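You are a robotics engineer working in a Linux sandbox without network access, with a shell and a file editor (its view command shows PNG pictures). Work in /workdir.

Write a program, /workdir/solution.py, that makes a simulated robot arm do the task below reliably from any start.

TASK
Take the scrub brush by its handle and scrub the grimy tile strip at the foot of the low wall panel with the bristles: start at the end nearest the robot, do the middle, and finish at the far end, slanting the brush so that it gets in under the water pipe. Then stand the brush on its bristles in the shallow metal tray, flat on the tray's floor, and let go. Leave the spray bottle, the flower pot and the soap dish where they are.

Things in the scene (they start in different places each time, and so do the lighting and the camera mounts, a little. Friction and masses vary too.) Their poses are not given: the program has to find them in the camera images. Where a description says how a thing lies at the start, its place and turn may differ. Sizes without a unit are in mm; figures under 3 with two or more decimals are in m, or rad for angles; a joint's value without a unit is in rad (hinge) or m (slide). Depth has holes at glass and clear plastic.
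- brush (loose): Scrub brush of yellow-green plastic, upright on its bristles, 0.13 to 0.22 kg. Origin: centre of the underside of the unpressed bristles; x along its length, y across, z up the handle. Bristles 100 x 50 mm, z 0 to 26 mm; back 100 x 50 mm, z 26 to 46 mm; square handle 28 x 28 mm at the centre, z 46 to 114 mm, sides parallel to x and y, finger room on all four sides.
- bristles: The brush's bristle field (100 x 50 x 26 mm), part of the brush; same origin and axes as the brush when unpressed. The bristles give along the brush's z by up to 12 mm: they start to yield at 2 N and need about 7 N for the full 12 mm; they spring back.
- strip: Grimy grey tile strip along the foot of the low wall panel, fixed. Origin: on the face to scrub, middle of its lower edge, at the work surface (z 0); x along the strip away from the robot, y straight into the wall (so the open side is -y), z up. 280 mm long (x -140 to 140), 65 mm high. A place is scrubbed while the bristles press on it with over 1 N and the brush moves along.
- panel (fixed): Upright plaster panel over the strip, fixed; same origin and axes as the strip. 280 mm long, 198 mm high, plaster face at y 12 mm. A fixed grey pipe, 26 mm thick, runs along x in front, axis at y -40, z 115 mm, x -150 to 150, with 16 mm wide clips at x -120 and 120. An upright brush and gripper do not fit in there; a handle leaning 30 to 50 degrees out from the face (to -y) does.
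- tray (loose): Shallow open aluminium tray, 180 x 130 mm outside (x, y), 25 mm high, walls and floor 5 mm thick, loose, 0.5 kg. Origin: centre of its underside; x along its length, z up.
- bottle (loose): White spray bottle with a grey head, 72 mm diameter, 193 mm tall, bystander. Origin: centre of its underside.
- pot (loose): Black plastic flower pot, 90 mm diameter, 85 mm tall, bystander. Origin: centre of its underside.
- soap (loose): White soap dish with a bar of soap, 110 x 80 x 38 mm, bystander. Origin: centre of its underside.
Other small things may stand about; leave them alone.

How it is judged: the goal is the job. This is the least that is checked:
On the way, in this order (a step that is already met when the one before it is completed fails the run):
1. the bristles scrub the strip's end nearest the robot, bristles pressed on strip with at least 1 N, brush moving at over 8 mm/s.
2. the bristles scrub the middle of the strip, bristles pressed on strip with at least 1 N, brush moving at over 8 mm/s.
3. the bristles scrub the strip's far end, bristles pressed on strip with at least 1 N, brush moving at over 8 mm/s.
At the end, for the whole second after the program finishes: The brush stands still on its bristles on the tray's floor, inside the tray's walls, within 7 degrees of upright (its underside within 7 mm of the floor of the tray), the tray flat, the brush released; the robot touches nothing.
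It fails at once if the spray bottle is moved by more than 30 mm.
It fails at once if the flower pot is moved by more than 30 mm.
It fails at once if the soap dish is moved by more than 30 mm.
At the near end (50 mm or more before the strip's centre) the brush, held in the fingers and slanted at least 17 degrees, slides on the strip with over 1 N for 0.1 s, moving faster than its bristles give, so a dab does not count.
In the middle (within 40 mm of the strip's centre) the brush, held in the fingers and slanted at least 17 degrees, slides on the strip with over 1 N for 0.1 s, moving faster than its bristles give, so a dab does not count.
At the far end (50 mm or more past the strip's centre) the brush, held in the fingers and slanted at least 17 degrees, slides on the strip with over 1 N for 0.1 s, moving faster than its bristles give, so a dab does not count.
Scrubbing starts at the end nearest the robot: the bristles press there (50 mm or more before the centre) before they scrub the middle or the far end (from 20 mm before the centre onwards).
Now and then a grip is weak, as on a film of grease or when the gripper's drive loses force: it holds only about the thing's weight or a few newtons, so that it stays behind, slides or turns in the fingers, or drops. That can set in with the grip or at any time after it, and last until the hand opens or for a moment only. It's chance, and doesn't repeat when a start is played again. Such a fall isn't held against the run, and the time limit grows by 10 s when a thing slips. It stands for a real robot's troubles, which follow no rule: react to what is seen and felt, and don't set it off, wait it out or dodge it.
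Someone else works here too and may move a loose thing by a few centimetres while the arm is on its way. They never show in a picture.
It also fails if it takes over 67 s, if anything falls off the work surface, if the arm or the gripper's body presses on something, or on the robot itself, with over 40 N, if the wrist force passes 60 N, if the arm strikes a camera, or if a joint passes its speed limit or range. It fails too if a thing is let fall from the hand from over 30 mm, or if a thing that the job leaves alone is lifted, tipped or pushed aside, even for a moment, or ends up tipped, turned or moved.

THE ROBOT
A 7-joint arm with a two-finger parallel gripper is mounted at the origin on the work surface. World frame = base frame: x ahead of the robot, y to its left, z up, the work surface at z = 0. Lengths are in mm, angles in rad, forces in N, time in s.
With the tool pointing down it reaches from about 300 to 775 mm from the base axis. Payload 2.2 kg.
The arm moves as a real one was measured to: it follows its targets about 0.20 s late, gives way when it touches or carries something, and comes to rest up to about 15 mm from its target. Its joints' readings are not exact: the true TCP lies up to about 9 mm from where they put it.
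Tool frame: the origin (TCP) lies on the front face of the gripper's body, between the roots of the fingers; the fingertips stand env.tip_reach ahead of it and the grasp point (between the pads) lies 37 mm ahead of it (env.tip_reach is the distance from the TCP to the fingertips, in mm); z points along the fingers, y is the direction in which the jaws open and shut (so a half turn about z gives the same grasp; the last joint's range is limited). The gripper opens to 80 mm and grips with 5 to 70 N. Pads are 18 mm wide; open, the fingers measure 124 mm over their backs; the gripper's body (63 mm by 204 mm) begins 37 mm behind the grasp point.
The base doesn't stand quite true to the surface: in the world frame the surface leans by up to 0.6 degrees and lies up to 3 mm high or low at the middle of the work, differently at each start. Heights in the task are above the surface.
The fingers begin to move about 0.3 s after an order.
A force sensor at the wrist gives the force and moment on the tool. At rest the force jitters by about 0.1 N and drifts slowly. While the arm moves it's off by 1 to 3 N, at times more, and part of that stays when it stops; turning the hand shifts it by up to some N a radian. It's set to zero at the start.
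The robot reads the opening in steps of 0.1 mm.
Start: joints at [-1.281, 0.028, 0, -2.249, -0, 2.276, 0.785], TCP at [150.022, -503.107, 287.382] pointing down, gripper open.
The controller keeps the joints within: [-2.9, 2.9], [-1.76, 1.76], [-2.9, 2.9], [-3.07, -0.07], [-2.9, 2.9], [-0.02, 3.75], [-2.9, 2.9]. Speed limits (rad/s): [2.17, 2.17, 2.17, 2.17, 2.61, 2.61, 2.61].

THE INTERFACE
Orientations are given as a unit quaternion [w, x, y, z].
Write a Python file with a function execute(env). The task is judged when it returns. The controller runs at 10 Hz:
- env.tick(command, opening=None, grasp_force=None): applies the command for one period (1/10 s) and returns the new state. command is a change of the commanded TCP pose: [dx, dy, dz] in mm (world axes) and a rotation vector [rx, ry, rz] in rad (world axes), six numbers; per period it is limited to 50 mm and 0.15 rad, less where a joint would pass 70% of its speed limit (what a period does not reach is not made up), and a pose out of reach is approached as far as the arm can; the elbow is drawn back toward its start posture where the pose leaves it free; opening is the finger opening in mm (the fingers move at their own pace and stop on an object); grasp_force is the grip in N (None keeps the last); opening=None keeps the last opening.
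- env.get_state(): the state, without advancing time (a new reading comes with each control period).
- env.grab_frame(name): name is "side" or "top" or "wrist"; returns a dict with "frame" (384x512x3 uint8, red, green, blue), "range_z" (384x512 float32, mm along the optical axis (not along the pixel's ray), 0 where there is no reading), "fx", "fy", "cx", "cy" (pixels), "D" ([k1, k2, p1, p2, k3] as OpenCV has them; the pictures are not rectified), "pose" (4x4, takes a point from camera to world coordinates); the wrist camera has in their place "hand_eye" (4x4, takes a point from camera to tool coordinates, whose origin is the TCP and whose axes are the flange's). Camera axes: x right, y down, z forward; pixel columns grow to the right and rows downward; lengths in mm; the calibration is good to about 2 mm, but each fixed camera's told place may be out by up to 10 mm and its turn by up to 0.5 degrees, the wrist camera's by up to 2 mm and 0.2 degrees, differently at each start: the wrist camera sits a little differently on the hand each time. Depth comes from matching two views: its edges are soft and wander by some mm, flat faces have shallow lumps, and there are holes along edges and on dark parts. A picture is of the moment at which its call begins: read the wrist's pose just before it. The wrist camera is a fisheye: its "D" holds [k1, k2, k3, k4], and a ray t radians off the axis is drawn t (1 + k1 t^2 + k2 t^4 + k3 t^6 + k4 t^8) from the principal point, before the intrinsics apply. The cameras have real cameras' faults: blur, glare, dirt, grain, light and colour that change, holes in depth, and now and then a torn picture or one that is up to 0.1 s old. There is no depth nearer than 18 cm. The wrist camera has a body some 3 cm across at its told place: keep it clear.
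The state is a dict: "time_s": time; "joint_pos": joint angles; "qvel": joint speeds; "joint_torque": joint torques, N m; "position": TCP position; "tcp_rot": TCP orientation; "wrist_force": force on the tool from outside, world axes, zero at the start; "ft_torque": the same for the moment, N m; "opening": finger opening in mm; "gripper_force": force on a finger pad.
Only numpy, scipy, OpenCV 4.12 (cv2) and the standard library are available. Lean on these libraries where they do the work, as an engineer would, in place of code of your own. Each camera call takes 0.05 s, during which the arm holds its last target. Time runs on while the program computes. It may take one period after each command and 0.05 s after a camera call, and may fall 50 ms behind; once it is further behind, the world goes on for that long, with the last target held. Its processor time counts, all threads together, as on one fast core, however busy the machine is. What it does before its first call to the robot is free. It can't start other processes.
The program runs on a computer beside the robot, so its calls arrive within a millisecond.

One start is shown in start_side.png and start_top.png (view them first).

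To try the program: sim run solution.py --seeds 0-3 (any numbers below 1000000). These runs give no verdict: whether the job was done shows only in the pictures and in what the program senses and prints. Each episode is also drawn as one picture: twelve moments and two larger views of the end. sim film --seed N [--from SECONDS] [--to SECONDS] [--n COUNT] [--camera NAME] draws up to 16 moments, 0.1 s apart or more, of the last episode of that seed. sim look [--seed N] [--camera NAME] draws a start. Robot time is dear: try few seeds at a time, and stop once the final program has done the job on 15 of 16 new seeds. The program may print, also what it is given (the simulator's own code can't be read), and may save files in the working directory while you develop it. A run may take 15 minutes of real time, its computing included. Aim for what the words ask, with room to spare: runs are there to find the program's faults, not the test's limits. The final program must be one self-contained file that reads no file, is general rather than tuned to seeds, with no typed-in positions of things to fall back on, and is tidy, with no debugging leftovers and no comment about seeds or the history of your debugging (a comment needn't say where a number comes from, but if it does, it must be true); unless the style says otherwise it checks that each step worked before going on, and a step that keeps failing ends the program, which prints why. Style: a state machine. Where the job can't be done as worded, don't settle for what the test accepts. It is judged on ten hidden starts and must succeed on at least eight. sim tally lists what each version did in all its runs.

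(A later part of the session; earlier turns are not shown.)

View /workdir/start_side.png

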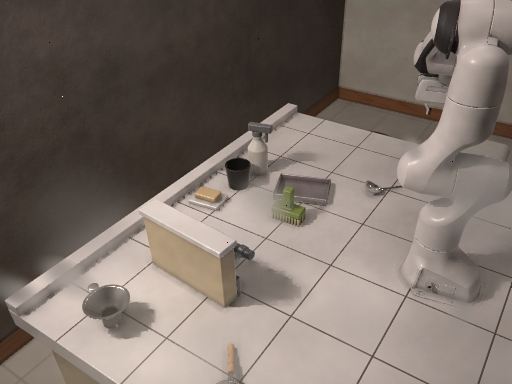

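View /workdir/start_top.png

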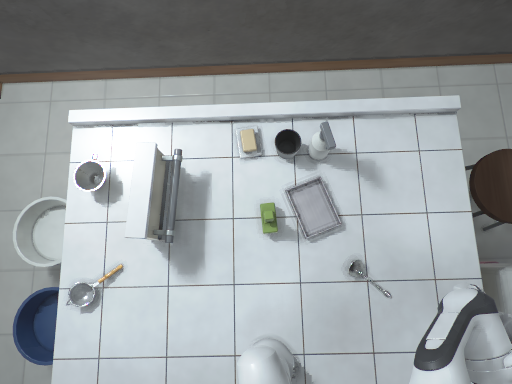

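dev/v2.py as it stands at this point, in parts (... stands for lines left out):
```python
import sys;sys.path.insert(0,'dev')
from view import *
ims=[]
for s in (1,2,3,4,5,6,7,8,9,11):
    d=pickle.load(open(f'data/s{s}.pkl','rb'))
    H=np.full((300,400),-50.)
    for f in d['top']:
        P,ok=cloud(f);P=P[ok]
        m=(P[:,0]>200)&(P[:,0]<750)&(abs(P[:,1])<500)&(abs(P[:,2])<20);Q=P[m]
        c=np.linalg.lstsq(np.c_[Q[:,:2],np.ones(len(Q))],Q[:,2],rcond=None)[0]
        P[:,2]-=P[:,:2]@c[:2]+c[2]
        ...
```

```bash
cd /workdir; cat > solution.py <<'E'
"""Scrub the tile strip under the water pipe, then stand the brush in the tray.

A state machine (class Job) on top of three layers: perception (Picture and the
fit_* functions), a model of the scene and of the arm for clearance and reach
(Scene), and motion with feedback on the measured pose (Arm).

Lengths are in mm, forces in N, poses are 4x4 matrices.
"""
from collections import Counter, namedtuple
from enum import Enum, auto
from itertools import product

import cv2
import numpy as np
from scipy import ndimage
from scipy.optimize import least_squares
from scipy.spatial.transform import Rotation

# Shapes, each in its owner's frame: a box whose edges are rounded outward by a radius.
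Box = namedtuple("Box", "centre half radius", defaults=(0.0,))

BRISTLES = Box((0, 0, 13), (50, 25, 13))
BRUSH_PLASTIC = (Box((0, 0, 36), (50, 25, 10)), Box((0, 0, 80), (14, 14, 34)))
BRUSH = BRUSH_PLASTIC + (BRISTLES,)
HANDLE_WIDTH = 28.0
PANEL = (Box((0, 6, 32.5), (140, 6, 32.5)),         # strip
         Box((0, 36, 93), (140, 24, 93)),           # wall
         Box((0, 36, 192), (143, 30, 6)),           # cap
         Box((0, -40, 115), (140, 0, 0), 13),       # pipe
         Box((-120, -14, 115), (4, 26, 2), 4),      # clips
         Box((120, -14, 115), (4, 26, 2), 4))
CAP_Y, CAP_Z = 36.0, 198.0
TRAY = Box((0, 0, 12.5), (90, 65, 12.5))
TRAY_WALL = 5.0
HAND = (Box((0, 0, -33), (23.5, 94, 25), 8),        # gripper body
        Box((0, 0, -95), (15, 78, 10), 12),         # plug and spur at the flange
        Box((0, 0, -160), (12, 12, 62), 35))        # wrist barrel
CAMERA_RADIUS = 24.0
ROBOT_BASE = Box((-20, 0, 160), (40, 20, 130), 85)
GRASP_POINT = 37.0

# Arm: modified Denavit-Hartenberg rows (a, d, alpha), flange to TCP, joint ranges.
LINKS = ((0, 333, 0), (0, 0, -90), (0, 316, 90), (82.5, 0, 90),
         (-82.5, 384, -90), (0, 0, 90), (88, 0, 90))
TOOL_LENGTH = 173.0
JOINT_MIN = np.array([-2.9, -1.76, -2.9, -3.07, -2.9, -0.02, -2.9])
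JOINT_MAX = np.array([2.9, 1.76, 2.9, -0.07, 2.9, 3.75, 2.9])

PERIOD = 0.1
LAG = 0.25                  # s from a command to the reading that shows it
OPEN = 80.0
GRIP_FORCE = 65.0
SCRUB_FORCE = 6.0           # on the strip: within the bristles' travel
TOUCH_FORCE = 3.0
BUMP_FORCE = 22.0
SCRUB_SPEED = 45.0
STROKE_END = 100.0          # the brush's centre runs from -STROKE_END to STROKE_END
SHORTEST_END = 65.0         # a bystander may cut the stroke short, but not below this
SCRUB_GAP = 8.0             # from the bristles' low edge to the surface
ENTRY_GAP = 70.0            # from the bristles to the strip, clear of the pipe
CARRY_HEIGHT = 50.0         # of the brush's underside, clear of the tray's rim
STANDOFF = 60.0             # back from the grasp, for the last look
ROOM = 20.0                 # clearance that is wanted
TIGHT = 9.0                 # clearance that will do
MAX_TRIES = 4

# turn: of the hand about the handle (0 = jaws across the brush), lean: of the hand
# about its jaws' axis, height: of the pads on the brush, slant: of the brush at the strip.
Grip = namedtuple("Grip", "turn lean height slant", defaults=(None,))
SCRUB_GRIPS = (Grip(0, 0, 99, 47), Grip(0, 15, 99, 47), Grip(90, 0, 94, 40),
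               Grip(0, 30, 99, 47), Grip(0, 42, 99, 47))
RIGHTING_GRIPS = tuple(Grip(turn, lean, 90) for turn in (0, 90, 180, 270)
                       for lean in (0, 20, -20, 35, -35, 50, -50, 65, -65))


class StepFailed(Exception):
    """A step did not do what it should."""


class Slipped(StepFailed):
    """The brush has moved in the fingers or left them."""


# ---------------------------------------------------------------- geometry

def shift(x=0.0, y=0.0, z=0.0):
    pose = np.eye(4)
    pose[:3, 3] = x, y, z
    return pose


def spin(rotvec):
    pose = np.eye(4)
    pose[:3, :3] = cv2.Rodrigues(np.asarray(rotvec, float))[0]
    return pose


def turn(axis, degrees):
    return spin(np.eye(3)["xyz".index(axis)] * np.radians(degrees))


def inv(pose):
    return np.linalg.inv(pose)


def transform(pose, points):
    return np.asarray(points) @ pose[:3, :3].T + pose[:3, 3]


def heading(pose):
    return np.degrees(np.arctan2(pose[1, 0], pose[0, 0]))


def tilt(pose):
    return np.degrees(np.arccos(np.clip(pose[2, 2], -1, 1)))


def difference(goal, start):
    """Translation and rotation vector, in world axes, that take start to goal."""
    rotation = Rotation.from_matrix(goal[:3, :3] @ start[:3, :3].T)
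    return np.r_[goal[:3, 3] - start[:3, 3], rotation.as_rotvec()]


def displaced(pose, step):
    out = spin(step[3:]) @ pose
    out[:3, 3] = pose[:3, 3] + step[:3]
    return out


def span(step, mm_per_rad=300.0):
    return max(np.linalg.norm(step[:3]), mm_per_rad * np.linalg.norm(step[3:]))


def along(waypoints, fractions):
    """Poses at the given fractions of the way through the waypoints."""
    legs = [difference(b, a) for a, b in zip(waypoints, waypoints[1:])]
    marks = np.r_[0, np.cumsum([span(leg) + 1e-6 for leg in legs])]
    places = np.interp(np.asarray(fractions) * marks[-1], marks, np.arange(len(marks)))
    starts = np.minimum(places.astype(int), len(legs) - 1)
    return [displaced(waypoints[i], legs[i] * (s - i)) for i, s in zip(starts, places)]


def length(waypoints):
    return sum(span(difference(b, a)) for a, b in zip(waypoints, waypoints[1:]))


def sampled(waypoints, spacing):
    return along(waypoints, np.linspace(0, 1, int(length(waypoints) / spacing) + 2))


SIGNS = np.array(list(product((-1, 1), repeat=3)), float)


def corners(boxes):
    return np.vstack([box.centre + SIGNS * np.add(box.half, 0.7 * box.radius) for box in boxes])


def distance(points, boxes):
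    """Signed distance from each point to the nearest of the boxes."""
    nearest = np.inf
    for box in boxes:
        x, y, z = (np.abs(points - box.centre) - box.half).T
        outside = np.sqrt(np.maximum(x, 0) ** 2 + np.maximum(y, 0) ** 2 + np.maximum(z, 0) ** 2)
        inside = np.minimum(np.maximum(np.maximum(x, y), z), 0)
        nearest = np.minimum(nearest, outside + inside - box.radius)
    return nearest


def lowest(pose, boxes):
    return transform(pose, corners(boxes))[:, 2].min()


def thinned(points, count):
    return points[::len(points) // count + 1]


def hand_on_brush(grip):
    return (shift(z=grip.height) @ turn("z", grip.turn) @ turn("y", -grip.lean)
            @ turn("x", 180) @ shift(z=-GRASP_POINT))


LINK_POSES = [turn("x", alpha) @ shift(a, 0, d) for a, d, alpha in LINKS]
FLANGE_TO_TOOL = shift(z=TOOL_LENGTH) @ turn("z", -45)


def joint_frames(joints):
    frames, pose = [], np.eye(4)
    for link, angle in zip(LINK_POSES, joints):
        pose = pose @ link @ spin((0, 0, angle))
        frames.append(pose)
    return np.array(frames)


def follow(joints, posture, poses):
    """Joints after the controller has gone through the poses; None if it cannot."""
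    pull = np.array([0, 1, 1, 1, 1, 1, 0]) * 0.08
    scale = np.array([1e-3] * 3 + [1.0] * 3)
    for goal in poses:
        for _ in range(6):
            frames = joint_frames(joints)
            tool = frames[-1] @ FLANGE_TO_TOOL
            error = difference(goal, tool)
            if span(error) < 4:
                break
            axes = frames[:, :3, 2]
            jacobian = (np.c_[np.cross(axes, tool[:3, 3] - frames[:, :3, 3]), axes] * scale).T
            drift = pull * (posture - joints)
            joints = joints + drift + jacobian.T @ np.linalg.solve(
                jacobian @ jacobian.T + 1e-4 * np.eye(6), error * scale - jacobian @ drift)
        else:
            return None
        if min((joints - JOINT_MIN).min(), (JOINT_MAX - joints).min()) < 0.1:
            return None
    return joints


# -------------------------------------------------------------- perception

class Picture:
    """A colour and depth picture, with the camera's pose and each pixel's ray."""

    def __init__(self, shot, pose, rays):
        self.colour, self.depth = shot["frame"], shot["range_z"]
        self.pose, self.rays = pose, rays

    def cloud(self, mask=None, stride=1):
        """World points, without those that are smeared across the edges of things."""
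        kernel = np.ones((3, 3), np.uint8)
        nearest = cv2.erode(np.where(self.depth > 0, self.depth, np.float32(1e4)), kernel)
        good = (self.depth > 0) & (cv2.dilate(self.depth, kernel) - nearest < 10 + 0.02 * self.depth)
        if mask is not None:
            good &= mask
        some = np.s_[::stride, ::stride]
        good = good[some]
        return transform(self.pose, self.rays[some][good] * self.depth[some][good][:, None])

    def level(self, pivot, reach):
        """Turn the camera about the pivot until the surface is level; return its height."""
        points = self.cloud(stride=4) - pivot
        points = points[np.linalg.norm(points[:, :2], axis=1) < reach]
        design = np.c_[points[:, :2], np.ones(len(points))]
        plane = np.array([0, 0, -pivot[2]])
        for tolerance in (25, 10, 5, 4):
            near = np.abs(design @ plane - points[:, 2]) < tolerance
            if near.sum() < 300:
                return None
            plane = np.linalg.lstsq(design[near], points[near, 2], rcond=None)[0]
        if np.hypot(*plane[:2]) > 0.06:
            return None
        self.pose = shift(*pivot) @ spin((-plane[1], plane[0], 0)) @ shift(*-pivot) @ self.pose
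        return pivot[2] + plane[2]

    def brush_mask(self):
        """The largest yellow-green patch, or None."""
        image = cv2.GaussianBlur(self.colour, (0, 0), 0.8).astype(np.float32)
        grey = np.median(image[::8, ::8].reshape(-1, 3), axis=0) + 1
        red, green, blue = (c * np.float32(grey.mean() / g) for c, g in zip(cv2.split(image), grey))
        chroma = green - blue
        strength = chroma / (green + 12) * ((green - red > 0.12 * chroma) & (green - red < 0.9 * chroma))
        threshold = np.clip(0.55 * cv2.blur(strength, (9, 9)).max(), 0.12, 0.33)
        mask = cv2.morphologyEx((strength > threshold).astype(np.uint8), cv2.MORPH_OPEN, np.ones((3, 3)))
        count, labels, stats, _ = cv2.connectedComponentsWithStats(mask)
        areas = stats[1:, cv2.CC_STAT_AREA]
        return labels == 1 + areas.argmax() if count > 1 and areas.max() >= 80 else None


def pixel_rays(shot, fisheye):
    """For each pixel, its ray in camera axes, scaled to z = 1."""
    height, width = shot["range_z"].shape
    pixels = np.dstack(np.meshgrid(np.arange(width), np.arange(height))).astype(np.float32)
    matrix = np.array([[shot["fx"], 0, shot["cx"]], [0, shot["fy"], shot["cy"]], [0, 0, 1]])
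    undistort = cv2.fisheye.undistortPoints if fisheye else cv2.undistortPoints
    rays = undistort(pixels.reshape(-1, 1, 2), matrix, np.asarray(shot["D"], float))
    return np.dstack([rays.reshape(height, width, 2), np.ones((height, width), np.float32)])


def softened(residual, scale):
    """Residuals whose squares sum to the Cauchy loss."""
    return np.sign(residual) * scale * np.sqrt(np.log1p((residual / scale) ** 2))


def refine(residuals, pose, frame, spread, rounds=20):
    """Least-squares correction of a pose. spread gives, in mm and degrees along and
    about the frame's axes, how far the pose may be out; 0 holds it fixed."""
    spread = np.array(spread, float)
    free = spread > 0
    local = inv(frame) @ pose

    def moved(values):
        step = np.zeros(6)
        step[free] = values
        return frame @ shift(*step[:3]) @ spin(np.radians(step[3:])) @ local

    def cost(values):
        return np.r_[residuals(moved(values)), 3 * values / spread[free]]

    def slopes(values):
        here = cost(values)
        return np.array([(cost(values + 0.05 * unit) - here) / 0.05 for unit in np.eye(len(values))]).T

    result = least_squares(cost, np.zeros(free.sum()), slopes, x_scale=10.0, ftol=2e-3, max_nfev=rounds)
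    return moved(result.x), result.cost


class BrushSighting:
    """The brush's outline and depth points in one picture, to fit its pose to."""

    def __init__(self, picture, mask):
        contours = cv2.findContours(mask.astype(np.uint8), cv2.RETR_EXTERNAL, cv2.CHAIN_APPROX_NONE)[0]
        columns, rows = thinned(max(contours, key=len)[:, 0], 110).T
        self.outline = picture.rays[rows, columns, :2].astype(float)
        self.points = thinned(picture.cloud(ndimage.binary_erosion(mask, iterations=2)), 80)
        self.to_camera = inv(picture.pose)

    def outline_error(self, pose):
        """How far each outline point lies outside the model's silhouette."""
        nearest = np.inf
        for box in BRUSH_PLASTIC:
            points = transform(self.to_camera @ pose, box.centre + SIGNS * np.subtract(box.half, 0.8))
            depth = np.maximum(points[:, 2:], 10)
            flat = points[:, :2] / depth
            hull = flat[cv2.convexHull(flat.astype(np.float32), returnPoints=False)[:, 0]]
            edges = np.roll(hull, -1, axis=0) - hull
            normals = edges[:, ::-1] * (1, -1) / (np.linalg.norm(edges, axis=1, keepdims=True) + 1e-9)
            outside = (self.outline @ normals.T - (hull * normals).sum(axis=1)).max(axis=1)
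            nearest = np.minimum(nearest, outside * depth.mean())
        return nearest

    def residuals(self, pose):
        """The outline may well fall inside the model, where the brush is hidden or dark."""
        error = self.outline_error(pose)
        surface = distance(transform(inv(pose), self.points), BRUSH_PLASTIC)
        return np.r_[softened(error, np.where(error > 0, 4.0, 1.5)), 0.6 * softened(surface, 4.0)]

    def agrees(self, pose, share, tolerance=3.0):
        error = self.outline_error(pose)
        return np.mean(np.abs(error) < tolerance) > share and np.mean(error > 2 * tolerance) < 0.12

    def adjust(self, pose, spread, rounds=20):
        return refine(self.residuals, pose, shift(*transform(pose, (0, 0, 46))), spread, rounds)

    def standing(self, floor):
        """Best pose for a brush that stands on its bristles."""
        centre, _, yaw = rectangle(self.points)
        return self.adjust(shift(*centre, floor) @ turn("z", yaw), (60, 60, 6, 0, 0, 60))[0]

    def resting(self, floor):
        """Best pose for a brush that may stand, lie on a side or an end, or be upside down."""
        pose = self.standing(floor)
        if self.agrees(pose, 0.8) and abs(pose[2, 3] - floor - 2) < 8:
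            return pose
        centre, _, yaw = rectangle(self.points)
        fits = []
        for rest, quarter in product((np.eye(4), turn("x", 94), turn("y", 90), turn("x", 150)), range(4)):
            start = shift(*centre) @ turn("z", yaw + 90 * quarter) @ rest @ shift(z=-52)
            start = shift(z=floor - lowest(start, BRUSH)) @ start
            fits.append(self.adjust(start, (60, 60, 0, 0, 0, 60), rounds=7))
        best = sorted(fits, key=lambda fit: fit[1])[:3]
        fits = [self.adjust(start, (30, 30, 20, 25, 25, 30)) for start, _ in best]
        return min(fits, key=lambda fit: fit[1])[0]


def rectangle(points):
    """Centre, length and direction (within 90 degrees of x) of the points' footprint."""
    centre, (a, b), angle = cv2.minAreaRect(points[:, :2].astype(np.float32))
    return np.array(centre), max(a, b), (angle + (90 if a < b else 0) + 90) % 180 - 90


class HeightMap:
    """Mean and greatest height of the points over each cell of a square of the surface."""
    CELL = 4.0

    def __init__(self, points, centre, half):
        self.origin = np.asarray(centre[:2]) - half
        size = int(2 * half / self.CELL)
        cells = np.floor((points[:, :2] - self.origin) / self.CELL).astype(int)
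        inside = ((cells >= 0) & (cells < size)).all(axis=1)
        index, heights = cells[inside] @ (size, 1), points[inside, 2]
        count = np.bincount(index, minlength=size * size)
        top = np.zeros(size * size)
        np.maximum.at(top, index, heights)
        self.known = (count > 0).reshape(size, size)
        self.mean = (np.bincount(index, heights, size * size) / np.maximum(count, 1)).reshape(size, size)
        self.top = top.reshape(size, size)

    def place(self, cells):
        return self.origin + (np.asarray(cells) + 0.5) * self.CELL


def find_panel(heights):
    """Rough pose of the panel, from its cap: the longest patch at the panel's height."""
    labels, count = ndimage.label(ndimage.binary_closing(np.abs(heights.top - CAP_Z) < 14, iterations=2))
    for label in 1 + np.argsort(-np.bincount(labels.ravel())[1:])[:3]:
        centre, size, yaw = rectangle(heights.place(np.argwhere(labels == label)))
        if 220 < size < 330:
            return shift(*centre) @ turn("z", yaw) @ shift(y=-CAP_Y)
    raise StepFailed("the panel is not to be seen")


def fit_panel(points, pose):
    local = transform(inv(pose), points)
    points = thinned(points[(local[:, 2] > 20) & (distance(local, PANEL) < 28)], 1500)
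    if len(points) < 300:
        raise StepFailed("too little of the panel is to be seen")

    def error(candidate):
        return distance(transform(inv(candidate), points), PANEL)

    for scale in (10.0, 3.0):
        pose = refine(lambda p: softened(error(p), scale), pose, pose, (30, 30, 0, 0, 0, 10))[0]
    if np.median(np.abs(error(pose))) > 5:
        raise StepFailed("the panel does not match its model")
    return pose


def find_tray(heights, yaws, rim, noise):
    """Place and match (0 to 1) of the tray: a rim, with a floor within and bare surface
    around. rim is the range of heights at which this camera shows the thin walls."""
    def likeness(low, high):
        off = np.maximum(np.maximum(low - heights.mean, heights.mean - high), 0)
        return np.where(heights.known, np.exp(-0.5 * (off / noise) ** 2), 0.4).astype(np.float32)

    layers = likeness(*rim), likeness(TRAY_WALL, TRAY_WALL + 3), likeness(-4, 1.5)
    offsets = (np.argwhere(np.ones((65, 65))) - 32) * heights.CELL
    best = -1.0, None
    for yaw in yaws:
        local = transform(turn("z", -yaw), np.c_[offsets, np.zeros(len(offsets))])
        edge = (np.abs(local[:, :2]) - TRAY.half[:2]).max(axis=1).reshape(65, 65)
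        zones = np.abs(edge + TRAY_WALL / 2) < 3.5, edge < -16, np.abs(edge - 16) < 6
        match = sum(weight * cv2.filter2D(layer, -1, (zone / zone.sum()).astype(np.float32),
                                          borderType=cv2.BORDER_CONSTANT)
                    for weight, layer, zone in zip((0.5, 0.25, 0.25), layers, zones))
        if match.max() > best[0]:
            cell = np.unravel_index(match.argmax(), match.shape)
            best = match.max(), shift(*heights.place(cell)) @ turn("z", yaw)
    return best[1], best[0]


def find_bystanders(heights, panel, tray, brush):
    """Points on whatever else stands on the surface, filled in down to the surface."""
    raised = ndimage.binary_closing((heights.top > 14) & (heights.top < 230)) & (heights.top < 230)
    labels, _ = ndimage.label(raised)
    raised &= np.bincount(labels.ravel())[labels] >= 20
    coarse = np.s_[::2, ::2]
    top = ndimage.maximum_filter(heights.top * raised, size=2)[coarse]
    tops = np.c_[heights.place(2 * np.argwhere(top > 0) - 0.5), top[top > 0]]
    for pose, boxes, margin in ((panel, PANEL, 30), (tray, (TRAY,), 10), (brush, BRUSH, 24)):
        tops = tops[distance(transform(inv(pose), tops), boxes) > margin]
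    layers = [tops[tops[:, 2] > drop] - (0, 0, drop) for drop in range(0, 230, 15)]
    return np.vstack(layers)


# ---------------------------------------------------------------- planning

class Scene:
    """Where things are, and how much room the hand and the brush have among them."""

    def __init__(self, panel, tray, bystanders, hand_eye, tip_reach):
        self.panel, self.tray, self.bystanders = panel, tray, bystanders
        self.floor = 0.0
        self.hand = HAND + (Box(hand_eye[:3, 3], (0, 0, 0), CAMERA_RADIUS),)
        self.tip_reach = tip_reach
        grid = np.mgrid[-156:157:12, -53:70:6, 0:199:6].reshape(3, -1).T.astype(float)
        self.panel_points = grid[np.abs(distance(grid, PANEL) + 1.5) < 2.6][::2]
        grid = np.mgrid[-90:91:10, -65:66:10, 25:26].reshape(3, -1).T.astype(float)
        self.rim_points = grid[(np.abs(grid[:, :2]) == TRAY.half[:2]).any(axis=1)]

    def register(self, panel):
        """Move everything along with the panel, to where the wrist camera sees it."""
        correction = shift(*(panel[:3, 3] - self.panel[:3, 3]))
        self.panel, self.tray = panel, correction @ self.tray
        self.bystanders = transform(correction, self.bystanders)

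    def fingers(self, opening):
        half = self.tip_reach / 2
        return tuple(Box((0, side * (opening / 2 + 11), half), (7, 7, half - 4), 4) for side in (-1, 1))

    def room(self, tool, held=None, contact=False):
        """Clearance at a tool pose, up to twice ROOM. held is the brush's pose in the tool frame.
        With contact, the brush and the fingers may be close to the panel, tray and surface."""
        to_tool = inv(tool)

        def near(points):
            points = transform(to_tool, points)
            return points[(np.abs(points - (0, 0, -60)) < (150, 150, 250)).all(axis=1)]

        loose = near(self.bystanders)
        everything = np.vstack([loose, near(transform(self.panel, self.panel_points)),
                                near(transform(self.tray, self.rim_points))])
        others = loose if contact else everything
        fingers = self.fingers(OPEN if held is None else HANDLE_WIDTH)
        gaps = [distance(everything, self.hand), distance(others, fingers),
                distance(transform(tool, corners(self.hand)), (ROBOT_BASE,)),
                [lowest(tool, self.hand) - self.floor, 2 * ROOM]]
        if held is not None:
            gaps.append(distance(transform(inv(held), others), BRUSH))
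            if not contact:
                gaps.append([lowest(tool @ held, BRUSH) - self.floor + TIGHT])
        return np.concatenate(gaps).min()

    def at_strip(self, slant, x, gap=0.0, height=SCRUB_GAP):
        """Pose of the slanted brush, its bristles a gap from the strip and a height over the surface."""
        half_width = BRISTLES.half[1]
        lean = np.radians(slant)
        return (self.panel @ shift(x, -gap - half_width * np.cos(lean), height + half_width * np.sin(lean))
                @ turn("x", slant))

    def way_out(self, slant, x):
        """Brush poses from the strip at x back toward the robot and out from under the pipe."""
        return [self.at_strip(slant, x, 14), self.at_strip(slant, max(x - 90, -STROKE_END), 24, 12),
                self.at_strip(slant, max(x - 140, -STROKE_END), ENTRY_GAP, 22)]

    def stroke_end(self, grip):
        """How far along the strip the brush can go in this grip; None if not far enough."""
        hand = hand_on_brush(grip)
        end = None
        for x in np.r_[-STROKE_END:40:25, 40:STROKE_END + 1:5]:
            gap = min(self.room(self.at_strip(grip.slant, x, out) @ hand, inv(hand), contact=True)
                      for out in (-4, 14))
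            if gap < (ROOM if x > SHORTEST_END + 5 else TIGHT):
                break
            end = x
        return end if end is not None and end >= SHORTEST_END else None

    def route(self, start, goal, held, reachable):
        """Waypoints from start to goal: the simplest way that has room and is in reach."""
        middle = along([start, goal], [0.5])[0]
        inward = -np.r_[middle[:2, 3], 0] / np.linalg.norm(middle[:2, 3])
        outward, up = -self.panel[:3, 1], np.array([0, 0, 1.0])
        detours = (30 * up, 70 * inward + 15 * up, 50 * outward + 15 * up, 130 * inward + 40 * up)
        ways = [[goal]] + [[shift(*detour) @ middle, goal] for detour in detours]
        top = max(start[2, 3], goal[2, 3])
        for rise, back in product((0, 50, 120, 220), (0, 60)):
            ways.append([shift(*(back * inward + (top + rise - pose[2, 3]) * up)) @ pose
                         for pose in (start, goal)] + [goal])
        wanted = min(ROOM, self.room(start, held) - 2, self.room(goal, held) - 2)
        best = -np.inf, None
        for way in ways:
            gap = np.inf
            for pose in sampled([start] + way, 20):
                gap = min(gap, self.room(pose, held))
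                if gap <= best[0]:
                    break
            if gap > best[0] and reachable(way):
                best = gap, way
                if gap >= wanted:
                    break
        if best[0] < min(wanted, TIGHT) - 4:
            raise StepFailed("there is no clear way for the hand")
        return best[1]


# ------------------------------------------------------------------ motion

class Arm:
    """Follows poses, trimming away the arm's sag and friction by feedback on its readings."""

    def __init__(self, env):
        self.env = env
        self.state = env.get_state()
        self.posture = np.array(self.state["joint_pos"])
        self.goal = self.sent = self.tool
        self.trim = np.zeros(6)
        self.history = [(-np.inf, self.goal)]
        self.forces = [np.zeros(3)] * 3
        self.rays = {}
        self.hand_eye = None
        self.watch = None

    @property
    def tool(self):
        pose = shift(*self.state["position"])
        pose[:3, :3] = Rotation.from_quat(np.roll(self.state["tcp_rot"], -1)).as_matrix()
        return pose

    def force(self, periods=2):
        return np.mean(self.forces[-periods:], axis=0)

    def reaches(self, waypoints):
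        poses = sampled([self.tool] + list(waypoints), 50)
        return follow(np.array(self.state["joint_pos"]), self.posture, poses) is not None

    def picture(self, name):
        self.state = self.env.get_state()
        shot = self.env.grab_frame(name)
        if name not in self.rays:
            self.rays[name] = pixel_rays(shot, fisheye=name == "wrist")
        if name == "wrist":
            self.hand_eye = shot["hand_eye"]
        return Picture(shot, self.tool @ self.hand_eye if name == "wrist" else shot["pose"], self.rays[name])

    def step(self, goal, yielding=None, limit=BUMP_FORCE, **gripper):
        """One period toward the goal. There is no trimming along the yielding direction."""
        now = self.state["time_s"]
        error = np.mean([difference(next(pose for time, pose in reversed(self.history) if time <= now - age),
                                    self.tool) for age in (LAG + 0.02, LAG + 0.12)], axis=0)
        if yielding is not None:
            error[:3] -= yielding * (yielding @ error[:3])
        self.trim += 0.25 / (1 + span(difference(goal, self.goal)) / 8) * error
        self.trim = np.clip(self.trim, *np.outer((-1, 1), [35] * 3 + [0.15] * 3))
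        target = displaced(goal, self.trim)
        self.state = self.env.tick(difference(target, self.sent), **gripper)
        self.goal, self.sent = goal, target
        self.history = self.history[-8:] + [(self.state["time_s"] - PERIOD, goal)]
        self.forces = self.forces[-4:] + [np.array(self.state["wrist_force"])]
        if np.linalg.norm(self.forces[-1]) > limit:
            raise StepFailed("the hand has run into something")
        if self.watch:
            self.watch()

    def stop(self):
        """Give up the goal for the place where the arm is, and stop pressing on things."""
        self.goal = self.tool
        self.history = [(-np.inf, self.goal)]
        self.trim = np.clip(self.trim, *np.outer((-1, 1), [8] * 3 + [0.04] * 3))

    def wait(self, periods, **options):
        for _ in range(periods):
            self.step(self.goal, **options)

    def settle(self, tolerance=2.0, periods=12):
        for _ in range(periods):
            before = self.tool
            self.wait(1)
            if max(span(difference(self.goal, self.tool), 120), 2 * span(difference(self.tool, before), 120)) < tolerance:
                return
        if span(difference(self.goal, self.tool), 120) > 12:
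            raise StepFailed("the arm does not get to its goal")

    def move(self, waypoints, speed=250.0, **options):
        """Smoothly through the waypoints at about the given mean speed."""
        waypoints = [self.goal] + list(waypoints)
        periods = int((length(waypoints) / speed + 0.3) / PERIOD)
        for pose in along(waypoints, 0.5 - 0.5 * np.cos(np.linspace(0, np.pi, periods + 1)[1:])):
            self.step(pose, **options)

    def touch(self, direction, travel, speed=25.0):
        """Advance until something resists; return the tool's pose there and the force before."""
        rest = self.force(3)
        for _ in range(int(travel / (speed * PERIOD)) + 3):
            self.step(shift(*(direction * speed * PERIOD)) @ self.goal, yielding=direction)
            if (rest - self.force()) @ direction > TOUCH_FORCE:
                return self.tool, rest
        raise StepFailed("nothing was felt where it should be")


# ------------------------------------------------------------ state machine

class State(Enum):
    SURVEY = auto()         # top camera: panel, tray, brush, bystanders
    MEASURE = auto()        # wrist camera: the panel, exactly
    LOCATE = auto()         # wrist camera: how the brush stands or lies
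    PICK = auto()
    ENTER = auto()          # slant the brush and bring it in under the pipe
    SCRUB = auto()
    LEAVE = auto()
    PLACE = auto()
    CHECK = auto()
    RECOVER = auto()        # after a slip or a bump: get clear, with or without the brush
    SET_DOWN = auto()       # stand the brush on the surface, for a fresh grip
    DONE = auto()


class Job:
    """Each state is the method of the same name, and returns the next state."""

    def __init__(self, env):
        self.arm = Arm(env)
        self.scene = None
        self.brush = None           # where the brush was last known to be
        self.grip = None
        self.held = None            # the brush's pose in the tool frame, while it is held
        self.seen_held = None       # the same as the wrist camera showed it after gripping
        self.watched = 0
        self.end = None             # of the stroke
        self.rest_force = None      # wrist force just before the bristles met the strip
        self.scrubbed = False

    def run(self):
        state, failures = State.SURVEY, Counter()
        while state is not State.DONE:
            print(f"{self.arm.state['time_s']:5.1f} s  {state.name}")
            try:
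                state = getattr(self, state.name.lower())()
            except StepFailed as reason:
                self.arm.watch = None
                self.arm.stop()
                failures[state] += 1
                print(f"{self.arm.state['time_s']:5.1f} s  {state.name} failed: {reason}")
                if failures[state] >= MAX_TRIES:
                    print(f"Giving up: {state.name} has failed {MAX_TRIES} times.")
                    self.arm.wait(1, limit=np.inf)
                    return
                if state not in (State.SURVEY, State.MEASURE):
                    state = State.RECOVER
        print(f"{self.arm.state['time_s']:5.1f} s  done: the strip is scrubbed and the brush stands in the tray")

    # -- states

    def survey(self):
        pictures = [self.arm.picture("top") for _ in range(3)]
        points = np.vstack([self.levelled_fixed(picture, 0.0).cloud() for picture in pictures])
        heights = HeightMap(points, (500, 0), 560)
        panel = fit_panel(points, find_panel(heights))
        tray, match = find_tray(HeightMap(points, (500, 0), 460), range(-90, 90, 8), (9, 22), 2.5)
        if match < 0.55:
            raise StepFailed("the tray is not to be seen")
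        self.brush = self.sight_brush(pictures[-1]).standing(0.0)
        self.arm.picture("wrist")
        bystanders = find_bystanders(heights, panel, tray, self.brush)
        self.scene = Scene(panel, tray, bystanders, self.arm.hand_eye, self.arm.env.tip_reach)
        return State.MEASURE

    def measure(self):
        self.travel(self.scene.panel @ shift(-75, -190, 335) @ turn("x", 180), speed=300)
        self.arm.settle(4)
        points = self.look().cloud(stride=2)
        rough = shift(z=self.scene.floor - self.scene.panel[2, 3]) @ self.scene.panel
        self.scene.register(fit_panel(points, rough))
        return State.LOCATE

    def locate(self):
        """The first look is from where the hand is, the next ones from right above the brush."""
        for attempt in range(3):
            if attempt or self.arm.tool[2, 3] < 250:
                self.travel(self.viewpoint(self.brush))
                self.arm.settle(4)
            try:
                sighting = self.sight_brush(self.look())
            except StepFailed:
                self.brush = self.search()
                continue
            self.brush = sighting.resting(self.scene.floor)
            if sighting.agrees(self.brush, 0.7):
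                return State.CHECK if self.scrubbed and self.in_tray(self.brush) else State.PICK
        raise StepFailed("the brush's pose is not clear from the pictures")

    def pick(self):
        arm = self.arm
        to_scrub = tilt(self.brush) < 20 and not self.scrubbed
        self.grip, self.brush = self.scrub_grip() if to_scrub else self.righting_grip()
        hand = hand_on_brush(self.grip)
        self.travel(self.brush @ hand @ shift(z=-STANDOFF), opening=OPEN)
        for back, tolerance in ((STANDOFF, 8), (0, 4)):
            for _ in range(3):
                arm.move([self.brush @ hand @ shift(z=-back)], speed=100, limit=12)
                arm.settle(3 if back else 2)
                moved = self.track_brush()
                if moved < tolerance:
                    break
                if (moved > 15 and not back) or self.scene.room(self.brush @ hand) < TIGHT / 2:
                    raise StepFailed("the brush has been moved")
            else:
                raise StepFailed("the brush does not keep still")
        self.close()
        arm.move([shift(z=35) @ arm.goal], speed=70)
        arm.wait(2)
        self.check_grip()
        if to_scrub:
            return State.ENTER
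        return State.PLACE if self.scrubbed else State.SET_DOWN

    def enter(self):
        arm, scene, slant = self.arm, self.scene, self.grip.slant
        up, inward = scene.panel[:3, 2], scene.panel[:3, 1]
        self.travel(self.holding(scene.at_strip(slant, -STROKE_END, ENTRY_GAP, 20)), speed=170)
        arm.settle(3)
        self.check_grip()
        contact, _ = arm.touch(-up, 36)
        error = lowest(contact @ self.held, BRUSH) - scene.panel[2, 3] + 1.5
        if abs(error) > 14:
            raise StepFailed(f"the bristles met the surface {error:.0f} mm from where they should")
        arm.stop()
        arm.move([self.holding(scene.at_strip(slant, -STROKE_END, gap, SCRUB_GAP + error))
                  for gap in (ENTRY_GAP - 4, 18)], speed=70)
        arm.settle(2)
        contact, self.rest_force = arm.touch(inward, 38, speed=20)
        edge = transform(inv(scene.panel) @ contact @ self.held, (0, BRISTLES.half[1], 0))
        if abs(edge[1]) > 14:
            raise StepFailed(f"the brush was stopped {-edge[1]:.0f} mm before the strip")
        return State.SCRUB

    def scrub(self):
        """One stroke from the near end to the far end, at a steady force on the strip."""
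        arm, panel = self.arm, self.scene.panel
        forward, inward = panel[:3, 0], panel[:3, 1]
        distance_to_go = self.end + STROKE_END
        periods = int(distance_to_go / (SCRUB_SPEED * PERIOD))
        pressed = []
        for advance in [0.0] * 3 + [distance_to_go / periods] * periods + [0.0] * 3:
            force = (self.rest_force - arm.force()) @ inward
            push = np.clip(0.2 * (SCRUB_FORCE - force), -1.5, 1.0)
            arm.step(shift(*(advance * forward + push * inward)) @ arm.goal, yielding=inward)
            x, y, _ = transform(inv(panel) @ arm.tool @ self.held, (0, BRISTLES.half[1], 0))
            if abs(y) > 22:
                raise StepFailed("the brush has lost the strip")
            pressed.append((x, force))
        self.check_grip()
        places, forces = np.array(pressed).T
        for name, low, high in (("near end", -STROKE_END + 5, -55), ("middle", -35, 35), ("far end", 52, np.inf)):
            zone = forces[(places > low) & (places < high)]
            if len(zone) < 3 or np.median(zone) < SCRUB_FORCE / 2:
                raise StepFailed(f"the bristles did not press on the {name}")
        print(f"         scrubbed from {places[0]:.0f} to {places[-1]:.0f} mm at {np.median(forces):.1f} N")
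        self.scrubbed = True
        return State.LEAVE

    def leave(self):
        self.back_out()
        return State.PLACE

    def place(self):
        arm, scene = self.arm, self.scene
        for _ in range(4):
            stand = self.best_stand(self.tray_stands())
            self.travel(shift(z=CARRY_HEIGHT - TRAY_WALL) @ self.holding(stand), speed=200)
            arm.settle(3)
            if self.track_tray() < 10:
                break
        else:
            raise StepFailed("the tray does not keep still")
        self.check_grip()
        self.put_down(self.best_stand(self.tray_stands()))
        return State.LOCATE

    def check(self):
        self.track_tray()
        return State.DONE if self.in_tray(self.brush) else State.PICK

    def recover(self):
        arm = self.arm
        if self.held is not None:
            self.brush = arm.tool @ self.held
            arm.wait(2, limit=50)
            if self.has_handle():
                self.held = self.seen_held = self.see_held(search=True)
                arm.watch = self.watch_fingers
                if transform(inv(self.scene.panel) @ arm.tool, self.held[:3, 3])[1] > -ENTRY_GAP:
                    self.back_out(limit=50)
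                return State.SET_DOWN
        self.held = None
        self.withdraw()
        return State.LOCATE

    def set_down(self):
        stand = self.best_stand(self.free_stands())
        above = shift(z=20) @ self.holding(stand)
        self.travel(above, speed=170)
        self.arm.settle(4)
        self.put_down(stand)
        return State.LOCATE

    # -- looking

    def look(self):
        """A wrist picture, levelled on the surface; notes the surface's height."""
        for _ in range(3):
            picture = self.arm.picture("wrist")
            floor = picture.level(self.arm.tool[:3, 3], 300)
            if floor is not None:
                self.scene.floor = floor
                break
        return picture

    @staticmethod
    def levelled_fixed(picture, floor):
        camera = picture.pose[:3, 3]
        centre = camera - picture.pose[:3, 2] * camera[2] / picture.pose[2, 2]
        height = picture.level(centre, 400)
        if height is None:
            raise StepFailed("the work surface is not to be seen")
        picture.pose = shift(z=floor - height) @ picture.pose
        return picture

    @staticmethod
    def sight_brush(picture, with_depth=True):
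        mask = picture.brush_mask()
        sighting = None if mask is None else BrushSighting(picture, mask)
        if sighting is None or (with_depth and len(sighting.points) < 10):
            raise StepFailed("the brush is not to be seen")
        return sighting

    def search(self):
        """Rough place of the brush from the fixed cameras, or else the last one known."""
        for name in ("top", "side"):
            try:
                points = self.sight_brush(self.arm.picture(name)).points
            except StepFailed:
                continue
            return shift(*np.median(points[:, :2], axis=0), self.scene.floor)
        return self.brush

    def viewpoint(self, brush):
        """Tool pose, pointing down, from which the wrist camera sees the brush from clear of the pipe."""
        x, y, _ = transform(inv(self.scene.panel), brush[:3, 3])
        y = min(y, -150) if abs(x) < 220 and y < 0 else y
        return self.scene.panel @ shift(x - 20, y, 275) @ turn("x", 180)

    def track_brush(self):
        """Update the pose of the resting brush; return how far its handle was from where it was thought."""
        upright = tilt(self.brush) < 1
        for _ in range(3):
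            sighting = self.sight_brush(self.look(), with_depth=False)
            pose = sighting.adjust(self.brush, (50, 50, 1.5, 0, 0, 30) if upright else (30, 30, 2, 2, 2, 15), 40)[0]
            if sighting.agrees(pose, 0.45):
                handle = (0, 0, self.grip.height)
                moved = np.linalg.norm(transform(pose, handle) - transform(self.brush, handle))
                turned = np.linalg.norm(difference(pose, self.brush)[3:])
                self.brush = pose
                return max(moved, 30 * turned)
        raise StepFailed("the brush is not where it was")

    def track_tray(self):
        """Update the tray's pose; return how far it was from where it was thought."""
        old = self.scene.tray
        for _ in range(3):
            points = self.look().cloud() - (0, 0, self.scene.floor)
            yaws = heading(old) + np.arange(-32, 33, 4)
            tray, match = find_tray(HeightMap(points, old[:3, 3], 200), yaws, (14, 27), 2.5)
            if match > 0.55:
                self.scene.tray = shift(z=self.scene.floor) @ tray
                return np.linalg.norm(tray[:2, 3] - old[:2, 3])
        raise StepFailed("the tray is not where it was")

    def in_tray(self, brush):
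        footprint = transform(inv(self.scene.tray) @ brush, corners((BRISTLES,)))
        return (tilt(brush) < 6 and brush[2, 3] - self.scene.floor < TRAY_WALL + 7
                and (np.abs(footprint[:, :2]) < np.subtract(TRAY.half[:2], TRAY_WALL - 2)).all())

    # -- holding

    def holding(self, brush):
        return brush @ inv(self.held)

    def has_handle(self):
        return abs(self.arm.state["opening"] - HANDLE_WIDTH) < 8

    def close(self):
        arm = self.arm
        for _ in range(16):
            arm.wait(1, opening=0, grasp_force=GRIP_FORCE)
            if arm.state["opening"] < HANDLE_WIDTH + 3 and arm.state["gripper_force"] > GRIP_FORCE / 2:
                break
        arm.wait(1)
        if not self.has_handle():
            raise StepFailed("the fingers did not close on the handle")
        # The pads centre the handle and square it to themselves; the rest stays as it was seen.
        planned, seen = inv(hand_on_brush(self.grip)), inv(arm.tool) @ self.brush
        handle = (0, 0, self.grip.height)
        offset = transform(seen, handle) - transform(planned, handle)
        self.held = shift(offset[0], 0, offset[2]) @ planned
        self.seen_held = self.held
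        self.seen_held = self.see_held()
        arm.watch = self.watch_grip

    def see_held(self, search=False):
        """The brush's pose in the tool frame, from its outline in the wrist camera."""
        picture = self.arm.picture("wrist")
        picture.pose = self.arm.hand_eye
        try:
            sighting = self.sight_brush(picture, with_depth=False)
        except StepFailed:
            raise Slipped("the brush is not to be seen in the hand") from None
        pads = shift(z=GRASP_POINT)
        spread = (8, 3, 12, 2, 40, 2) if search else (4, 2, 10, 1, 15, 1)
        fits = [refine(sighting.residuals, pads @ turn("y", swing) @ inv(pads) @ self.seen_held, pads, spread)
                for swing in ((0, -25, 25, -50, 50) if search else (0,))]
        return min(fits, key=lambda fit: fit[1])[0]

    def check_grip(self):
        """Raise if two pictures running show that the brush has slid or turned in the fingers."""
        for _ in range(2):
            seen = self.see_held()
            slid = np.linalg.norm(transform(seen, (0, 0, self.grip.height))
                                  - transform(self.seen_held, (0, 0, self.grip.height)))
            turned = np.degrees(np.linalg.norm(difference(seen, self.seen_held)[3:]))
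            if slid < 7 and turned < 7:
                return
        raise Slipped(f"the brush has slid {slid:.0f} mm and turned {turned:.0f} degrees in the fingers")

    def watch_fingers(self):
        if not self.has_handle():
            raise Slipped("the brush has left the fingers")

    def watch_grip(self):
        self.watch_fingers()
        if self.arm.state["gripper_force"] < GRIP_FORCE / 4:
            raise Slipped("the grip has lost its force")
        self.watched += 1
        if self.watched % 5 == 0:
            self.check_grip()

    # -- choosing

    def scrub_grip(self):
        """The grip, and the brush's pose (either way round), that allows the longest stroke."""
        scene, best = self.scene, None
        for grip in SCRUB_GRIPS:
            end, hand = scene.stroke_end(grip), hand_on_brush(grip)
            if end is None or (best and end < best[0] + 10):
                continue
            stroke = [scene.at_strip(grip.slant, x, gap) @ hand
                      for x, gap in ((-STROKE_END, ENTRY_GAP), (-STROKE_END, 0), (end, 0))]
            for brush in sorted((self.brush, self.brush @ turn("z", 180)), key=lambda pose: -pose[0, 0]):
                grasp = brush @ hand
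                if scene.room(grasp) >= TIGHT and self.arm.reaches([grasp] + stroke):
                    best = end, grip, brush
                    break
            if best and best[0] >= STROKE_END - 10:
                break
        if best is None:
            if self.scene.room(self.brush @ hand_on_brush(SCRUB_GRIPS[0])) < ROOM:
                return self.righting_grip()
            raise StepFailed("no grip lets the brush reach the strip's far end past the things around it")
        self.end = best[0]
        print(f"         {best[1]}, stroke to {self.end:.0f} mm")
        return best[1:]

    def righting_grip(self):
        """A grip from above in which the brush can be stood on its bristles."""
        options = []
        for grip in RIGHTING_GRIPS:
            grasp = self.brush @ hand_on_brush(grip)
            slope = 180 - tilt(grasp)
            if slope < 60 and lowest(grasp, self.scene.fingers(OPEN)) > self.scene.floor - 2:
                gap = min(self.scene.room(grasp @ shift(z=-back)) for back in (0, STANDOFF))
                if gap >= TIGHT / 2:
                    swing = np.degrees(np.linalg.norm(difference(grasp, self.arm.tool)[3:]))
                    options.append((max(slope, abs(grip.lean)) + 0.1 * swing - 2 * min(gap, ROOM), grip, grasp))
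        for _, grip, grasp in sorted(options, key=lambda option: option[0]):
            if self.arm.reaches([grasp]):
                return grip, self.brush
        raise StepFailed("the handle is out of the hand's reach")

    def tray_stands(self):
        """Poses on the tray's floor, the ones with most room to the walls first."""
        for (x, yaw), flip in product(((0, 0), (-18, 0), (18, 0), (0, 20), (0, -20), (0, 45), (0, -45), (0, 90)),
                                      (0, 180)):
            yield abs(x) + abs(yaw), self.scene.tray @ shift(x, 0, TRAY_WALL) @ turn("z", yaw + flip)

    def free_stands(self):
        """Poses on bare surface near the brush, with room for the next grip."""
        scene, brush = self.scene, self.arm.tool @ self.held
        next_hand = hand_on_brush(SCRUB_GRIPS[0])
        steps = sorted(product(range(-160, 161, 40), repeat=2), key=lambda step: np.hypot(*step))
        found = 0
        for dx, dy in steps:
            spot = shift(brush[0, 3] + dx, brush[1, 3] + dy, scene.floor)
            if (380 < np.linalg.norm(spot[:2, 3]) < 680 and scene.room(spot @ next_hand) >= 1.5 * ROOM
                    and distance(transform(inv(scene.tray), spot[None, :3, 3]), (TRAY,))[0] > 70):
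                for yaw in range(0, 360, 30):
                    yield np.hypot(dx, dy) / 3, spot @ turn("z", heading(brush) + yaw)
                found += 1
                if found == 4:
                    return

    def best_stand(self, stands):
        """Of (penalty, pose) pairs, the best pose that the hand has room and reach for."""
        options = [(penalty + 0.4 * np.degrees(np.linalg.norm(difference(self.holding(stand), self.arm.tool)[3:])),
                    stand) for penalty, stand in stands]
        options.sort(key=lambda option: option[0])
        for wanted, (_, stand) in product((ROOM, TIGHT), options):
            tool = self.holding(stand)
            if (min(self.scene.room(shift(z=rise) @ tool, self.held, contact=True) for rise in (0, CARRY_HEIGHT))
                    >= wanted and self.arm.reaches([tool])):
                return stand
        raise StepFailed("there is no room to stand the brush")

    # -- moving

    def travel(self, goal, **options):
        self.arm.move(self.scene.route(self.arm.goal, goal, self.held, self.arm.reaches), **options)

    def back_out(self, **options):
        """Off the strip and out from under the pipe, with the hand turned as it is."""
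        scene, hand = self.scene, hand_on_brush(self.grip)
        x, y, z = transform(inv(scene.panel), (self.arm.tool @ inv(hand))[:3, 3])
        level = z - transform(inv(scene.panel), scene.at_strip(self.grip.slant, x)[:3, 3])[2]
        self.arm.stop()
        self.arm.move([shift(z=level) @ pose @ hand for pose in scene.way_out(self.grip.slant, x)],
                      speed=130, **options)

    def put_down(self, stand):
        """Lower the brush until it rests at the stand, let go and lift the hand off it."""
        arm = self.arm
        height = min(CARRY_HEIGHT, (arm.goal @ self.held)[2, 3] - stand[2, 3])
        arm.move([shift(z=height) @ self.holding(stand)], speed=100)
        arm.watch = self.watch_fingers
        contact, _ = arm.touch(np.array([0, 0, -1.0]), height + 15, speed=32)
        self.brush = contact @ self.held
        if self.brush[2, 3] - stand[2, 3] > 14 and stand[2, 3] > self.scene.floor + 2:
            arm.stop()
            arm.move([shift(z=30) @ arm.goal], speed=100)
            raise StepFailed("the brush came down on the tray's rim")
        arm.stop()
        arm.watch, self.held = None, None
        self.release()
        arm.move([arm.goal @ shift(z=-STANDOFF)], speed=120)

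    def release(self):
        for _ in range(15):
            self.arm.wait(1, opening=OPEN, limit=50)
            if self.arm.state["opening"] > OPEN - 15:
                return
        raise StepFailed("the fingers do not open")

    def withdraw(self):
        """Draw the empty hand back the way that has most room, and open it."""
        arm, scene = self.arm, self.scene
        back, up = -arm.goal[:3, 2], np.array([0, 0, 1.0])
        home = -np.r_[arm.goal[:2, 3], 0] / np.linalg.norm(arm.goal[:2, 3])
        if arm.state["opening"] > HANDLE_WIDTH - 8:
            self.release()
        ways = [[shift(*(step * STANDOFF / np.linalg.norm(step))) @ arm.goal]
                for step in (back, back + up, back + home, back + up + home, back + 2 * home)]
        way = max(ways, key=lambda way: sum(min(scene.room(pose), ROOM)
                                            for pose in along([arm.goal] + way, (0.3, 0.6, 1))))
        arm.move(way, speed=120, limit=50)
        arm.wait(1, opening=OPEN)


def execute(env):
    Job(env).run()
E
cat > dev/off.py <<'E'
import sys,pickle,time;sys.path.insert(0,'.')
import solution as S,numpy as np,cv2
from solution import *
np.set_printoptions(precision=1,suppress=True,linewidth=160)
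class Env:
    tip_reach=46.2
    def __init__(s,d):s.d=d;s.i=0
    def get_state(s):return s.d['state']
    def grab_frame(s,n):s.i+=1;return s.d[n][s.i%len(s.d[n])]
ft=S.find_tray
def ft2(*a):
    r=ft(*a);print('   tray',r[0][:2,3],round(heading(r[0])),round(r[1],2));return r
S.find_tray=ft2
def P(T):return f'{T[:3,3]} {heading(T):.1f} tilt {tilt(T):.1f}'
if __name__=='__main__':
  ims=[]
  for s in (1,2,3,4,5,6,7,8,9,11):
    print(s);j=Job(Env(pickle.load(open(f'data/s{s}.pkl','rb'))));t=time.process_time();j.survey();sc=j.scene
    print('   t',round(time.process_time()-t,2),'panel',P(sc.panel),'brush',P(j.brush),len(sc.bystanders),len(sc.panel_points))
    print('  ',[sc.stroke_end(g) for g in SCRUB_GRIPS],[round(sc.room(j.brush@hand_on_brush(g))) for g in SCRUB_GRIPS])
    t=time.process_time();j.scrub_grip();print('   t',round(time.process_time()-t,2))
    im=np.zeros((400,500,3),np.uint8)
    for pts in(sc.bystanders[::-1],transform(sc.panel,sc.panel_points),transform(sc.tray,sc.rim_points),transform(j.brush,corners(BRUSH))):
        for p in pts:cv2.circle(im,(int(250-p[1]/2.4),int(400-p[0]/2.4)),1,(int(255-p[2]),120,int(p[2]+30)))
    ims.append(im)
  ims+=[im*0]*2;cv2.imwrite('m.png',np.vstack([np.hstack(ims[r*4:r*4+4]) for r in range(3)]))
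E
OMP_NUM_THREADS=1 OPENBLAS_NUM_THREADS=1 python3 dev/off.py
```

View /workdir/m.png

```text
1
   tray [ 386. -294.] -2 0.91
   t 0.82 panel [588.5 366.3   0. ] 7.6 tilt 0.0 brush [469.4 -90.5  -1.5] -11.9 tilt 0.0 4442 1409
   [np.float64(70.0), np.float64(70.0), np.float64(70.0), np.float64(70.0), np.float64(70.0)] [40, 40, 40, 40, 40]
         Grip(turn=0, lean=0, height=99, slant=47), stroke to 70 mm
   t 0.19
2
   tray [ 486. -302.] -18 0.91
   t 0.81 panel [476.2 345.5   0. ] -7.2 tilt 0.0 brush [443.1 128.3  -1.8] -11.9 tilt 0.0 4642 1409
   [None, None, None, None, None] [40, 40, 40, 40, 40]
Traceback (most recent call last):
  File "/workdir/dev/off.py", line 21, in <module>
    t=time.process_time();j.scrub_grip();print('   t',round(time.process_time()-t,2))
                          ~~~~~~~~~~~~^^
  File "/workdir/solution.py", line 1014, in scrub_grip
    raise StepFailed("no grip lets the brush reach the strip's far end past the things around it")
solution.StepFailed: no grip lets the brush reach the strip's far end past the things around it
```

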